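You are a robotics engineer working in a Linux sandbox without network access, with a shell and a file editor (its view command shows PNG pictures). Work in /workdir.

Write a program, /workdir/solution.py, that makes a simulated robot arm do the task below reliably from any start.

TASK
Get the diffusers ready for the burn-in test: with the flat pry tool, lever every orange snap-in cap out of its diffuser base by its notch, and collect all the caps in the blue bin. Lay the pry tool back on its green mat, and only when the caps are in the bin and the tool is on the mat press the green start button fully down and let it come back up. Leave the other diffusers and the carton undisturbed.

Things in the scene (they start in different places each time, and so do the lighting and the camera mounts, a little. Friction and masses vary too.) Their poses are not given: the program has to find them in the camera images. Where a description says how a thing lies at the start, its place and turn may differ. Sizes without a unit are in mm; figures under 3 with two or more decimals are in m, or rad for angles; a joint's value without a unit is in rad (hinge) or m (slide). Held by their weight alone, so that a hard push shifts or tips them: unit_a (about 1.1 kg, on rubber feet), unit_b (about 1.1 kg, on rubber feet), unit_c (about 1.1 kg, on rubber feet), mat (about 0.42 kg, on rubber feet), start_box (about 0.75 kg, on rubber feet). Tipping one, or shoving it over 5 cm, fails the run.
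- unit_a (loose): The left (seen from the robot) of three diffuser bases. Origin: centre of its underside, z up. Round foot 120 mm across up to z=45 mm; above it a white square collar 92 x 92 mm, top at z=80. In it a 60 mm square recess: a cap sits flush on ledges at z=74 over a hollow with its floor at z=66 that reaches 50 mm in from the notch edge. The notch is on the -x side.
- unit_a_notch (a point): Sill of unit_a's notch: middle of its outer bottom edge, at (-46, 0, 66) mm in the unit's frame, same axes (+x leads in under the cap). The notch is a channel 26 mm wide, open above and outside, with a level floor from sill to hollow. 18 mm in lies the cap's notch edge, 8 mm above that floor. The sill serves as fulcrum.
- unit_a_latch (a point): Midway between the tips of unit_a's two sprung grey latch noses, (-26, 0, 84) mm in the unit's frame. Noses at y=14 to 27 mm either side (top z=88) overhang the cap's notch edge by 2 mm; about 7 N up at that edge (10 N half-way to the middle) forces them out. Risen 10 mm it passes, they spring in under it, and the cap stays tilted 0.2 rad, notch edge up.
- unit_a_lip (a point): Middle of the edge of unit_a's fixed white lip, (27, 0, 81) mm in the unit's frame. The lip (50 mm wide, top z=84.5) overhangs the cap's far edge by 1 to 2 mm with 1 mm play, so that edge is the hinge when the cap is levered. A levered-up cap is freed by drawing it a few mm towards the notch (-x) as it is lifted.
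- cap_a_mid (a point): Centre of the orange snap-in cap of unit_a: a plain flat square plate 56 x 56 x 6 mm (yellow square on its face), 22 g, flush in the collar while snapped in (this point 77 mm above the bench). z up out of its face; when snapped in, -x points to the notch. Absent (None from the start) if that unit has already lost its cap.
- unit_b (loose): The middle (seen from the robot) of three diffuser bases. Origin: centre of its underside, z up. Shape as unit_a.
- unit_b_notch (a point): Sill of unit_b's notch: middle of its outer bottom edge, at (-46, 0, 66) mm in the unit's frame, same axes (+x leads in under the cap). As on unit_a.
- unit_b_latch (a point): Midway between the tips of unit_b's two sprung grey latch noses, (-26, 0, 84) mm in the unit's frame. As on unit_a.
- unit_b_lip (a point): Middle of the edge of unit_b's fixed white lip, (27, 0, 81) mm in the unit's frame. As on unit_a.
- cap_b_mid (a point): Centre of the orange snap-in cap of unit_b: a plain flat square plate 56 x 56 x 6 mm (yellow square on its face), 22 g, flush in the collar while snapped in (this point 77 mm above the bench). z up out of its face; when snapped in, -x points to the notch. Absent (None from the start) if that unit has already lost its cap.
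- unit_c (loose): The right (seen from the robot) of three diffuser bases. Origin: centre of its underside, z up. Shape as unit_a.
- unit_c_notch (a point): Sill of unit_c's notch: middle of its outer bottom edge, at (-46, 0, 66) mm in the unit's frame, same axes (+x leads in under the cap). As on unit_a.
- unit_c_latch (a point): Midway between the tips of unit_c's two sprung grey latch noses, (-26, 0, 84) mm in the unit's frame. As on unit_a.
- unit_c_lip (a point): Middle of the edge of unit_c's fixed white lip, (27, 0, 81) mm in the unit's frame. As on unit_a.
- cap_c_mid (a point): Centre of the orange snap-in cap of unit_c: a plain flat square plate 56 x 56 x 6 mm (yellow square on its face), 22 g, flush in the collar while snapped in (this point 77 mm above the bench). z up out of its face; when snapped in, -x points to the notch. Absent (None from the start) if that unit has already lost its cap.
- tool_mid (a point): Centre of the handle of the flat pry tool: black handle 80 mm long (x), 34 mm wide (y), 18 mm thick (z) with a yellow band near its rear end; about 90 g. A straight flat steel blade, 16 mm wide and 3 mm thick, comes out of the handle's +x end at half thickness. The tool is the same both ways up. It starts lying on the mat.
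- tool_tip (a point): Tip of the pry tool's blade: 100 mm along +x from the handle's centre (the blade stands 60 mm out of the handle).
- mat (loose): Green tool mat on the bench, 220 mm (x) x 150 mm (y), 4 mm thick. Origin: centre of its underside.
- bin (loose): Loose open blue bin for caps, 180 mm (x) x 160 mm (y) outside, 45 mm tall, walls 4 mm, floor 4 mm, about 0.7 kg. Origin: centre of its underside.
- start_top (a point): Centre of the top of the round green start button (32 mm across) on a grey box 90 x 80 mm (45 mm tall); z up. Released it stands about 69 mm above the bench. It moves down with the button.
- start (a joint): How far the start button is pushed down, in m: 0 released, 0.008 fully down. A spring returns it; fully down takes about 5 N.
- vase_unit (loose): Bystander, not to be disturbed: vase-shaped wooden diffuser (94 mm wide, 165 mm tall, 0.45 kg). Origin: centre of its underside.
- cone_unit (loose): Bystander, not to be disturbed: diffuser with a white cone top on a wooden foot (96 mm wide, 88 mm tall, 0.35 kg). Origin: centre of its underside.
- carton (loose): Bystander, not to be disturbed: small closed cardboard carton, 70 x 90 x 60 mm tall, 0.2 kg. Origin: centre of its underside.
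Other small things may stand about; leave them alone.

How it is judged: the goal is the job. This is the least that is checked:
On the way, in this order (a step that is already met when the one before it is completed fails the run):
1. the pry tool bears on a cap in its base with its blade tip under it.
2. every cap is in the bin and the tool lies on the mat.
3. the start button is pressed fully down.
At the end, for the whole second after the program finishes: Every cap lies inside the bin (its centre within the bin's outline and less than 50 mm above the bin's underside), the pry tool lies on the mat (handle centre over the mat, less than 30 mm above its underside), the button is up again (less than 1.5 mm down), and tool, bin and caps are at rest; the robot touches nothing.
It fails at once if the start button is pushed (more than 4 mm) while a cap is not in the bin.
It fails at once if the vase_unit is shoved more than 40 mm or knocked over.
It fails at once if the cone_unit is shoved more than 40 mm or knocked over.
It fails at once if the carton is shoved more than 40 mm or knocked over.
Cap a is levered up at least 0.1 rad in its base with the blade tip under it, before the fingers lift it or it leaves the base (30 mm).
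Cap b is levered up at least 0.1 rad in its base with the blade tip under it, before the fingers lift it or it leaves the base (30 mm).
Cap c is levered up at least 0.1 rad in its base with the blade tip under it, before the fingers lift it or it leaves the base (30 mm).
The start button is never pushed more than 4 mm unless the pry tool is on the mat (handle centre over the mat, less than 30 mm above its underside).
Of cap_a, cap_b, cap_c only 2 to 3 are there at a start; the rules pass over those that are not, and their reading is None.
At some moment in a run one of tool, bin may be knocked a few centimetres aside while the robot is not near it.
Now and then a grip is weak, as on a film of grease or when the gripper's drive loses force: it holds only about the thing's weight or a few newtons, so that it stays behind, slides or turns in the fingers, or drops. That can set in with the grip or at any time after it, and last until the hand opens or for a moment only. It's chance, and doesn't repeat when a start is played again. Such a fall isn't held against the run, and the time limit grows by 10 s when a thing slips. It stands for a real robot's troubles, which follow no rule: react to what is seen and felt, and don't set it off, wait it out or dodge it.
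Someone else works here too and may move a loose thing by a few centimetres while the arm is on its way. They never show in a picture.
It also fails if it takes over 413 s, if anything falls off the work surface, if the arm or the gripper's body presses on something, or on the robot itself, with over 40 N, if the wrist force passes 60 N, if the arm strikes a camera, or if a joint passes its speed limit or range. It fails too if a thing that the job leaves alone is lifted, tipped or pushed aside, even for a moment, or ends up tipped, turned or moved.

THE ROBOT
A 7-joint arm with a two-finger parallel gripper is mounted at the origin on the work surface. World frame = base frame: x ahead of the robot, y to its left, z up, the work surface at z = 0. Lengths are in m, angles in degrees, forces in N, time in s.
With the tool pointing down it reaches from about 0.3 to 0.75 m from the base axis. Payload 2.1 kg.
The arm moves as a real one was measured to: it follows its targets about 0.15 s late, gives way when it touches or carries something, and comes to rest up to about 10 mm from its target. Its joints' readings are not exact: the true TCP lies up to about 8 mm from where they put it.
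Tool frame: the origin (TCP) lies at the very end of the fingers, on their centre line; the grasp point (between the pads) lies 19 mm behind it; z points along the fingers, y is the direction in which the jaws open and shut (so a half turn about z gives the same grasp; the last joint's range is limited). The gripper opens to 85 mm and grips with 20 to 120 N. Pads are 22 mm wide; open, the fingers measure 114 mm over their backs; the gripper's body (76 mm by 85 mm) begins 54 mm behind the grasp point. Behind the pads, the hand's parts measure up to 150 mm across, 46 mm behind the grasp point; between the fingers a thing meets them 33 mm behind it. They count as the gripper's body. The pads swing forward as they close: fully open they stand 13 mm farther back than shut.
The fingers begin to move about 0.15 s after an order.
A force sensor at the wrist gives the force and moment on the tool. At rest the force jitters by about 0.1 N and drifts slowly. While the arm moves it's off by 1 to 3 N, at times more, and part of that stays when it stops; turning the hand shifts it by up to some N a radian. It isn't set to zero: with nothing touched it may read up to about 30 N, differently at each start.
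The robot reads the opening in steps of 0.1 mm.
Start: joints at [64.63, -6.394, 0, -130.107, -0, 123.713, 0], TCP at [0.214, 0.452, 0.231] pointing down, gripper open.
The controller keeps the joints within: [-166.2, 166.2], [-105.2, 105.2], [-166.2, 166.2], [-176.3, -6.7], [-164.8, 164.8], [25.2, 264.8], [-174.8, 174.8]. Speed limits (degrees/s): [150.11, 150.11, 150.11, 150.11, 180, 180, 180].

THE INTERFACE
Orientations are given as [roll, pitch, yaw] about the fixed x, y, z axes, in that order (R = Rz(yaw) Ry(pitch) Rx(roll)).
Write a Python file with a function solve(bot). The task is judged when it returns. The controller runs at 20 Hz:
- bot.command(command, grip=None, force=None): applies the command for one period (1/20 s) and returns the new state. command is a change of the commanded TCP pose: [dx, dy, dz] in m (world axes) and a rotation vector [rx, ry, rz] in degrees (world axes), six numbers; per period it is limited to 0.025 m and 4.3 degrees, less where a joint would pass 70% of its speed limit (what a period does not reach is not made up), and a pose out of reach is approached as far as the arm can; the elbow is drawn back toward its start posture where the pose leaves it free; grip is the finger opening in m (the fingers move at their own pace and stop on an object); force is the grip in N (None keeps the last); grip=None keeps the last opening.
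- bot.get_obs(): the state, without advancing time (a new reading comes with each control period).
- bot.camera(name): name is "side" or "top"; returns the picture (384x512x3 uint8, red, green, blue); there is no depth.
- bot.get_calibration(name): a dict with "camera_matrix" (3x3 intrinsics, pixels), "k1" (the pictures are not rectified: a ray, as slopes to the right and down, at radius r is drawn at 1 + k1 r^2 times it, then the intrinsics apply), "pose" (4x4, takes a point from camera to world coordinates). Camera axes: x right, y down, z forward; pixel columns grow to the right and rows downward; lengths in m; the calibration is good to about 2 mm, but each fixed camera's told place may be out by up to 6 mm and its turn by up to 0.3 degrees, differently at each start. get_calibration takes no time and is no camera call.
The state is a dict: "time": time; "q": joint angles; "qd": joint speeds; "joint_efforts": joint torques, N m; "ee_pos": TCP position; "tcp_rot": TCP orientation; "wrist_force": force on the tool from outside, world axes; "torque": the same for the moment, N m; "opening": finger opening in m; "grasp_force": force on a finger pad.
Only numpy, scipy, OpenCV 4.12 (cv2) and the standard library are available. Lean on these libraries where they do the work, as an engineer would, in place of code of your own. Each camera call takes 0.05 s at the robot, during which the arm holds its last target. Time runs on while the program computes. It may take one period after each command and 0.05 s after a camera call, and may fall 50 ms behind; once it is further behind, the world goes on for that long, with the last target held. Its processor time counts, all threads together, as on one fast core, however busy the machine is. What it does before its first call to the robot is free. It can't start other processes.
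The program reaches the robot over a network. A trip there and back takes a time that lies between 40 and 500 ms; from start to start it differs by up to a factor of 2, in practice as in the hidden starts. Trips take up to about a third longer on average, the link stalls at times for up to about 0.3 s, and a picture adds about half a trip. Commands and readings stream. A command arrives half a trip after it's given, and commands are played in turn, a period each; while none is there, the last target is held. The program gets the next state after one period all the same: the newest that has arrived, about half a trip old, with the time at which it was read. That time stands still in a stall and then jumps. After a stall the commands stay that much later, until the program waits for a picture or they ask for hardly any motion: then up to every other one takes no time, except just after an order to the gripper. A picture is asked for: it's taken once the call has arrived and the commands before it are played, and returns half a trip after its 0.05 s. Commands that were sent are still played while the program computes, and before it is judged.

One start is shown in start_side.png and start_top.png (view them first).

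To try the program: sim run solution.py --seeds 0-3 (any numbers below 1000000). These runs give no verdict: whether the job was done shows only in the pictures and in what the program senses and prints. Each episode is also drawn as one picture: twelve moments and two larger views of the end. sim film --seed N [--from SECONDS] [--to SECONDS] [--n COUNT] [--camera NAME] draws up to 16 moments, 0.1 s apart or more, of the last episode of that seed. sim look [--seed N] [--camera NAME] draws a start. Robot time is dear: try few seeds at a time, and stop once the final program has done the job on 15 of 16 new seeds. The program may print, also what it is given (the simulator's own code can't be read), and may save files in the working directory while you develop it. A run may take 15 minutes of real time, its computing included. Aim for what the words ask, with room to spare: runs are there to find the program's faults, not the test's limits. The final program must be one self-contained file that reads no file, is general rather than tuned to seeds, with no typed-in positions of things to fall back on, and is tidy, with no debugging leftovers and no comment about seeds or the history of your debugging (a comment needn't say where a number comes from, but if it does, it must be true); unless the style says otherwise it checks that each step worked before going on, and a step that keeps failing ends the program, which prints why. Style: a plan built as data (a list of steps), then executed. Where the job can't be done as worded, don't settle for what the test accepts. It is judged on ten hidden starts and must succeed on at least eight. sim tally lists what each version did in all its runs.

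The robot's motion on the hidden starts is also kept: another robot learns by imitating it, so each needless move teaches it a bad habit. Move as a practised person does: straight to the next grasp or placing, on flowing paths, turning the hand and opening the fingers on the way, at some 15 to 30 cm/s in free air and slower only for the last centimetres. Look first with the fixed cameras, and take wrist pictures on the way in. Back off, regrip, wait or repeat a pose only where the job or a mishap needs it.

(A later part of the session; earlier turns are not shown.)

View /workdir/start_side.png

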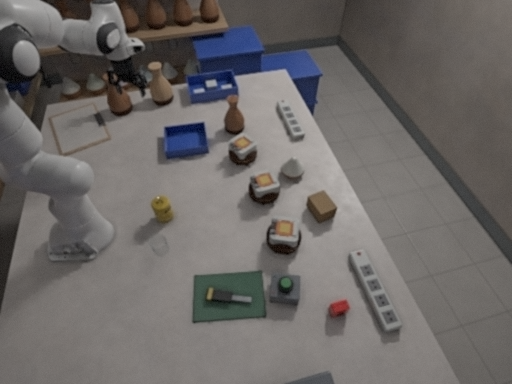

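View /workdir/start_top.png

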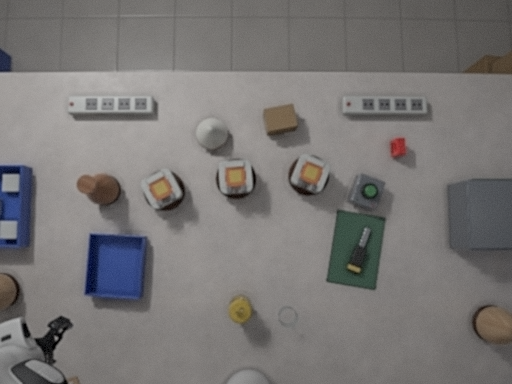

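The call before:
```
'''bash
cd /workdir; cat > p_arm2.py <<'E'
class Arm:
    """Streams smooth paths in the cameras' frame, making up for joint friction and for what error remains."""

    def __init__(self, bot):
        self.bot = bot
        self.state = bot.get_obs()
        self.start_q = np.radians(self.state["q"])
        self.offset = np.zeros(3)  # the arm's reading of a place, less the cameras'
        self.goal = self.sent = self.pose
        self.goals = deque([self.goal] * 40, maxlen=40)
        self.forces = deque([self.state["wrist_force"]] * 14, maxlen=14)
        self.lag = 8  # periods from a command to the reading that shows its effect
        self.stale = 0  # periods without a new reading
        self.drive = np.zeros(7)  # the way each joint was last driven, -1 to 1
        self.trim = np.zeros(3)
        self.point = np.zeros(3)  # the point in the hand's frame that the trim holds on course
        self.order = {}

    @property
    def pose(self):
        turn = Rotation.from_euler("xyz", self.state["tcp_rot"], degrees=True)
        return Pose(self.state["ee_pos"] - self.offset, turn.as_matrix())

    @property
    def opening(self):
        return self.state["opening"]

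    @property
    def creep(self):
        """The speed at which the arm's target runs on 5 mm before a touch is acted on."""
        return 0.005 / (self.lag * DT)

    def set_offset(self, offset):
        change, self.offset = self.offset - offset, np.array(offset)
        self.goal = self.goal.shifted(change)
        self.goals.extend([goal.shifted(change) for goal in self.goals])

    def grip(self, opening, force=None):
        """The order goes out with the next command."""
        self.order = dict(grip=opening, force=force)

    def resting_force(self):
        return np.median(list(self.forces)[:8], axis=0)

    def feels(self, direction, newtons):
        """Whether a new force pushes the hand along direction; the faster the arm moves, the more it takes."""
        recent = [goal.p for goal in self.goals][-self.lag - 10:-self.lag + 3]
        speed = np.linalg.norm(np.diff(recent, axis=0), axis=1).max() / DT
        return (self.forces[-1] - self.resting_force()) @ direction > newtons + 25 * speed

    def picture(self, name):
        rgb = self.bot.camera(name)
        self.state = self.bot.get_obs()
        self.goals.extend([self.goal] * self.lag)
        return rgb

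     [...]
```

```text
2 0.65 ['(589.8 259.0 80.0 | 17.1 0.0)', '(632.8 28.1 80.0 | -12.1 0.0)', '(580.7 -215.6 80.0 | -24.6 0.0)'] tool (339.2 -338.0 14.0 | 7.6 0.0) btn [ 0.629 -0.347] mat (347.3 -343.6 4.0 | 6.4 0.0) bin (389.0 323.4 45.0 | 17.5 0.0) [[0.74, -0.12], [0.57, 0.44], [0.32, 0.69], [0.26, 0.02], [0.21, -0.7]]
3 0.35 ['(664.3 217.2 80.0 | 25.2 0.0)', '(635.2 -206.8 80.0 | -14.6 0.0)'] tool (448.8 -344.9 14.0 | 11.4 0.0) btn [0.592 0.394] mat (467.8 -348.0 4.0 | 5.4 0.0) bin (434.3 369.6 45.0 | -10.0 0.0) [[0.78, 0.06], [0.63, -0.37], [0.34, 0.7], [0.28, 0.01], [0.21, -0.73]]
4 0.63 ['(607.1 177.7 80.0 | 12.4 0.0)', '(667.5 -64.9 80.0 | -17.6 0.0)'] tool (387.6 -464.3 14.0 | 15.2 0.0) btn [0.604 0.305] mat (398.0 -450.1 4.0 | 14.3 0.0) bin (368.2 386.2 45.0 | 18.5 0.0) [[0.8, -0.1], [0.57, -0.47], [0.33, 0.7], [0.26, 0.01], [0.18, -0.74]]
5 0.69 ['(558.6 199.7 80.0 | 10.7 0.0)', '(606.6 -94.6 80.0 | -16.8 0.0)', '(627.3 -275.0 80.0 | -22.7 0.0)'] tool (415.7 -417.4 14.0 | 6.2 0.0) btn [0.544 0.389] mat (425.6 -404.0 4.0 | 4.8 0.0) bin (351.8 312.8 45.0 | -9.7 0.0) [[0.78, 0.12], [0.66, -0.41], [0.3, 0.68], [0.27, 0.01], [0.24, -0.73]]
6 0.58 ['(600.4 158.9 80.0 | 11.8 0.0)', '(654.3 -20.3 80.0 | -5.1 0.0)', '(627.8 -195.5 80.0 | -11.7 0.0)'] tool (444.4 338.2 14.0 | -12.7 0.0) btn [0.541 0.442] mat (454.5 335.5 4.0 | -14.8 0.0) bin (399.9 -402.6 45.0 | -12.2 0.0) [[0.8, -0.07], [0.6, -0.43], [0.33, 0.69], [0.26, 0.03], [0.19, -0.71]]
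7 0.52 ['(574.6 11.9 80.0 | 7.9 0.0)', '(584.3 -186.3 80.0 | -13.7 0.0)'] tool (395.5 323.7 14.0 | 10.5 0.0) btn [0.586 0.346] mat (420.3 318.2 4.0 | 15.4 0.0) bin (412.7 -332.6 45.0 | -2.1 0.0) [[0.84, 0.08], [0.58, -0.36], [0.3, 0.7], [0.27, 0.01], [0.23, -0.73]]
8 0.53 ['(612.0 209.4 80.0 | 19.5 0.0)', '(680.4 -24.2 80.0 | 0.6 0.0)', '(544.3 -252.8 80.0 | -23.3 0.0)'] tool (382.0 -454.2 14.0 | -27.0 0.0) btn [0.606 0.362] mat (406.7 -422.4 4.0 | -5.5 0.0) bin (419.6 372.5 45.0 | -9.4 0.0) [[0.8, -0.11], [0.71, -0.45], [0.57, -0.43], [0.26, 0.03], [0.19, -0.7]]
9 0.44 ['(623.3 246.4 80.0 | 30.3 0.0)', '(571.4 -27.3 80.0 | 5.2 0.0)', '(658.3 -184.4 80.0 | -2.8 0.0)'] tool (385.5 -376.1 14.0 | -5.5 0.0) btn [ 0.593 -0.383] mat (402.6 -380.3 4.0 | -4.1 0.0) bin (441.1 354.9 45.0 | -5.4 0.0) [[0.76, 0.14], [0.72, -0.46], [0.71, 0.36], [0.31, 0.69], [0.25, 0.01], [0.19, -0.72]]
10 0.37 ['(664.4 184.2 80.0 | 21.7 0.0)', '(632.3 -16.8 80.0 | 6.3 0.0)'] tool (455.0 318.1 14.0 | 12.8 0.0) btn [ 0.611 -0.356] mat (457.5 322.5 4.0 | 14.2 0.0) bin (449.2 -402.3 45.0 | 11.3 0.0) [[0.84, -0.15], [0.72, -0.44], [0.64, 0.38], [0.35, 0.69], [0.27, 0.03], [0.2, -0.68]]
11 0.46 ['(637.9 256.9 80.0 | 13.1 0.0)', '(588.2 -57.6 80.0 | -1.6 0.0)'] tool (390.2 -387.1 14.0 | -30.0 0.0) btn [ 0.562 -0.383] mat (399.3 -356.6 4.0 | 3.7 0.0) bin (463.2 401.5 45.0 | -15.5 0.0) [[0.83, -0.07], [0.63, 0.43], [0.32, 0.7], [0.27, 0.01], [0.2, -0.73]]
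12 0.38 ['(618.3 256.9 80.0 | 21.6 0.0)', '(613.9 -61.4 80.0 | 10.6 0.0)'] tool (368.6 -412.1 14.0 | 8.1 0.0) btn [ 0.58  -0.377] mat (375.8 -418.5 4.0 | -0.5 0.0) bin (416.5 384.7 45.0 | 3.9 0.0) [[0.8, 0.06], [0.56, 0.4], [0.27, 0.01], [0.2, -0.73]]
13 0.36 ['(568.7 -31.5 80.0 | 9.4 0.0)', '(617.9 -224.2 80.0 | -20.3 0.0)'] tool (365.0 -376.9 14.0 | -11.9 0.0) btn [0.601 0.343] mat (372.0 -393.5 4.0 | -8.4 0.0) bin (401.9 391.7 45.0 | 13.3 0.0) [[0.81, 0.11], [0.57, -0.37], [0.31, 0.69], [0.27, 0.01], [0.22, -0.72]]
14 0.39 ['(600.6 211.5 80.0 | 3.8 0.0)', '(604.4 8.6 80.0 | -10.6 0.0)', '(646.6 -245.5 80.0 | -27.2 0.0)'] tool (407.0 420.1 14.0 | 4.3 0.0) btn [ 0.543 -0.383] mat (416.7 423.3 4.0 | 1.9 0.0) bin (392.8 -365.5 45.0 | 0.3 0.0) [[0.78, -0.05], [0.64, 0.4], [0.34, 0.69], [0.28, 0.03], [0.21, -0.71]]
15 0.39 ['(609.6 142.7 80.0 | 25.0 0.0)', '(603.6 -42.7 80.0 | 0.2 0.0)', '(592.5 -211.5 80.0 | -23.7 0.0)'] tool (379.9 -365.6 14.0 | -8.1 0.0) btn [0.574 0.417] mat (387.5 -363.7 4.0 | 4.0 0.0) bin (396.1 406.3 45.0 | -9.8 0.0) [[0.78, -0.12], [0.57, -0.42], [0.33, 0.7], [0.26, 0.01], [0.21, -0.72]]
16 0.41 ['(540.3 158.4 80.0 | 16.5 0.0)', '(594.3 -34.8 80.0 | 10.4 0.0)', '(519.9 -176.9 80.0 | -9.1 0.0)'] tool (380.1 357.8 14.0 | 6.6 0.0) btn [0.583 0.364] mat (387.7 372.4 4.0 | -2.5 0.0) bin (440.1 -381.1 45.0 | 19.5 0.0) [[0.74, 0.13], [0.59, -0.37], [0.29, 0.7], [0.25, 0.01], [0.2, -0.74]]
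17 0.33 ['(653.7 -13.3 80.0 | 1.8 0.0)', '(639.0 -242.6 80.0 | -29.0 0.0)'] tool (373.7 418.2 14.0 | -14.3 0.0) btn [ 0.598 -0.393] mat (389.9 404.9 4.0 | -14.2 0.0) bin (397.9 -405.7 45.0 | -24.5 0.0) [[0.79, -0.12], [0.55, 0.42], [0.32, 0.7], [0.26, 0.02], [0.2, -0.72]]
18 0.38 ['(602.4 192.6 80.0 | 15.4 0.0)', '(616.5 11.4 80.0 | 4.8 0.0)', '(670.7 -208.7 80.0 | -8.8 0.0)'] tool (394.7 -305.5 14.0 | -11.5 0.0) btn [ 0.584 -0.341] mat (405.5 -334.5 4.0 | -17.9 0.0) bin (395.5 361.3 45.0 | -4.9 0.0) [[0.79, 0.02], [0.58, 0.35], [0.35, 0.7], [0.28, 0.02], [0.21, -0.71]]
19 0.46 ['(574.8 170.2 80.0 | 22.2 0.0)', '(676.6 16.4 80.0 | 8.9 0.0)', '(585.9 -167.7 80.0 | -17.2 0.0)'] tool (560.8 -158.3 14.0 | 151.9 0.0) btn [ 0.611 -0.348] mat (456.5 334.1 4.0 | -1.2 0.0) bin (351.1 -345.8 45.0 | -3.6 0.0) [[0.77, -0.12], [0.63, 0.45], [0.31, 0.7], [0.25, 0.03], [0.2, -0.7]]
20 0.33 ['(647.4 172.5 80.0 | 29.3 0.0)', '(655.4 -233.1 80.0 | -6.1 0.0)'] tool (450.2 -341.2 14.0 | -0.4 0.0) btn [0.539 0.327] mat (462.9 -350.8 4.0 | 1.6 0.0) bin (377.2 328.4 45.0 | 8.7 0.0) [[0.8, 0.07], [0.62, -0.38], [0.28, 0.02], [0.23, -0.7]]
21 0.41 ['(611.5 176.5 80.0 | 22.4 0.0)', '(558.2 -195.1 80.0 | -13.1 0.0)'] tool (532.5 -189.0 14.0 | 150.9 0.0) btn [0.605 0.378] mat (409.8 357.0 4.0 | -1.6 0.0) bin (382.1 -310.7 45.0 | -4.8 0.0) [[0.82, 0.06], [0.73, -0.44], [0.52, -0.36], [0.25, 0.02], [0.21, -0.71]]
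22 0.42 ['(617.9 178.3 80.0 | 20.8 0.0)', '(630.2 3.0 80.0 | 14.2 0.0)', '(563.8 -190.8 80.0 | -26.7 0.0)'] tool (350.2 -369.1 14.0 | -22.8 0.0) btn [0.586 0.347] mat (365.9 -383.7 4.0 | -13.7 0.0) bin (406.7 338.3 45.0 | -27.3 0.0) [[0.79, 0.07], [0.53, -0.39], [0.31, 0.69], [0.26, 0.01], [0.21, -0.73]]
23 0.45 ['(602.1 180.3 80.0 | 13.3 0.0)', '(570.0 -81.2 80.0 | 5.0 0.0)', '(657.7 -238.2 80.0 | -18.9 0.0)'] tool (433.2 325.3 14.0 | 12.8 0.0) btn [ 0.573 -0.373] mat (458.7 331.7 4.0 | 1.0 0.0) bin (402.5 -340.8 45.0 | 1.9 0.0) [[0.82, 0.1], [0.62, 0.34], [0.35, 0.69], [0.28, 0.02], [0.22, -0.71]]
24 0.36 ['(583.7 -12.5 80.0 | -16.4 0.0)', '(635.9 -218.3 80.0 | -23.9 0.0)'] tool (370.4 394.4 14.0 | -25.3 0.0) btn [0.551 0.398] mat (379.5 398.3 4.0 | -15.4 0.0) bin (453.7 -368.7 45.0 | 10.4 0.0) [[0.8, -0.19], [0.6, -0.52], [0.32, 0.7], [0.26, 0.01], [0.2, -0.72]]
25 0.47 ['(607.2 186.6 80.0 | 14.5 0.0)', '(601.3 -30.9 80.0 | 8.5 0.0)'] tool (367.0 -392.7 14.0 | -37.6 0.0) btn [0.563 0.326] mat (385.3 -360.7 4.0 | -13.8 0.0) bin (409.2 295.9 45.0 | -7.2 0.0) [[0.77, 0.13], [0.6, -0.39], [0.3, 0.69], [0.26, 0.01], [0.23, -0.72]]
```

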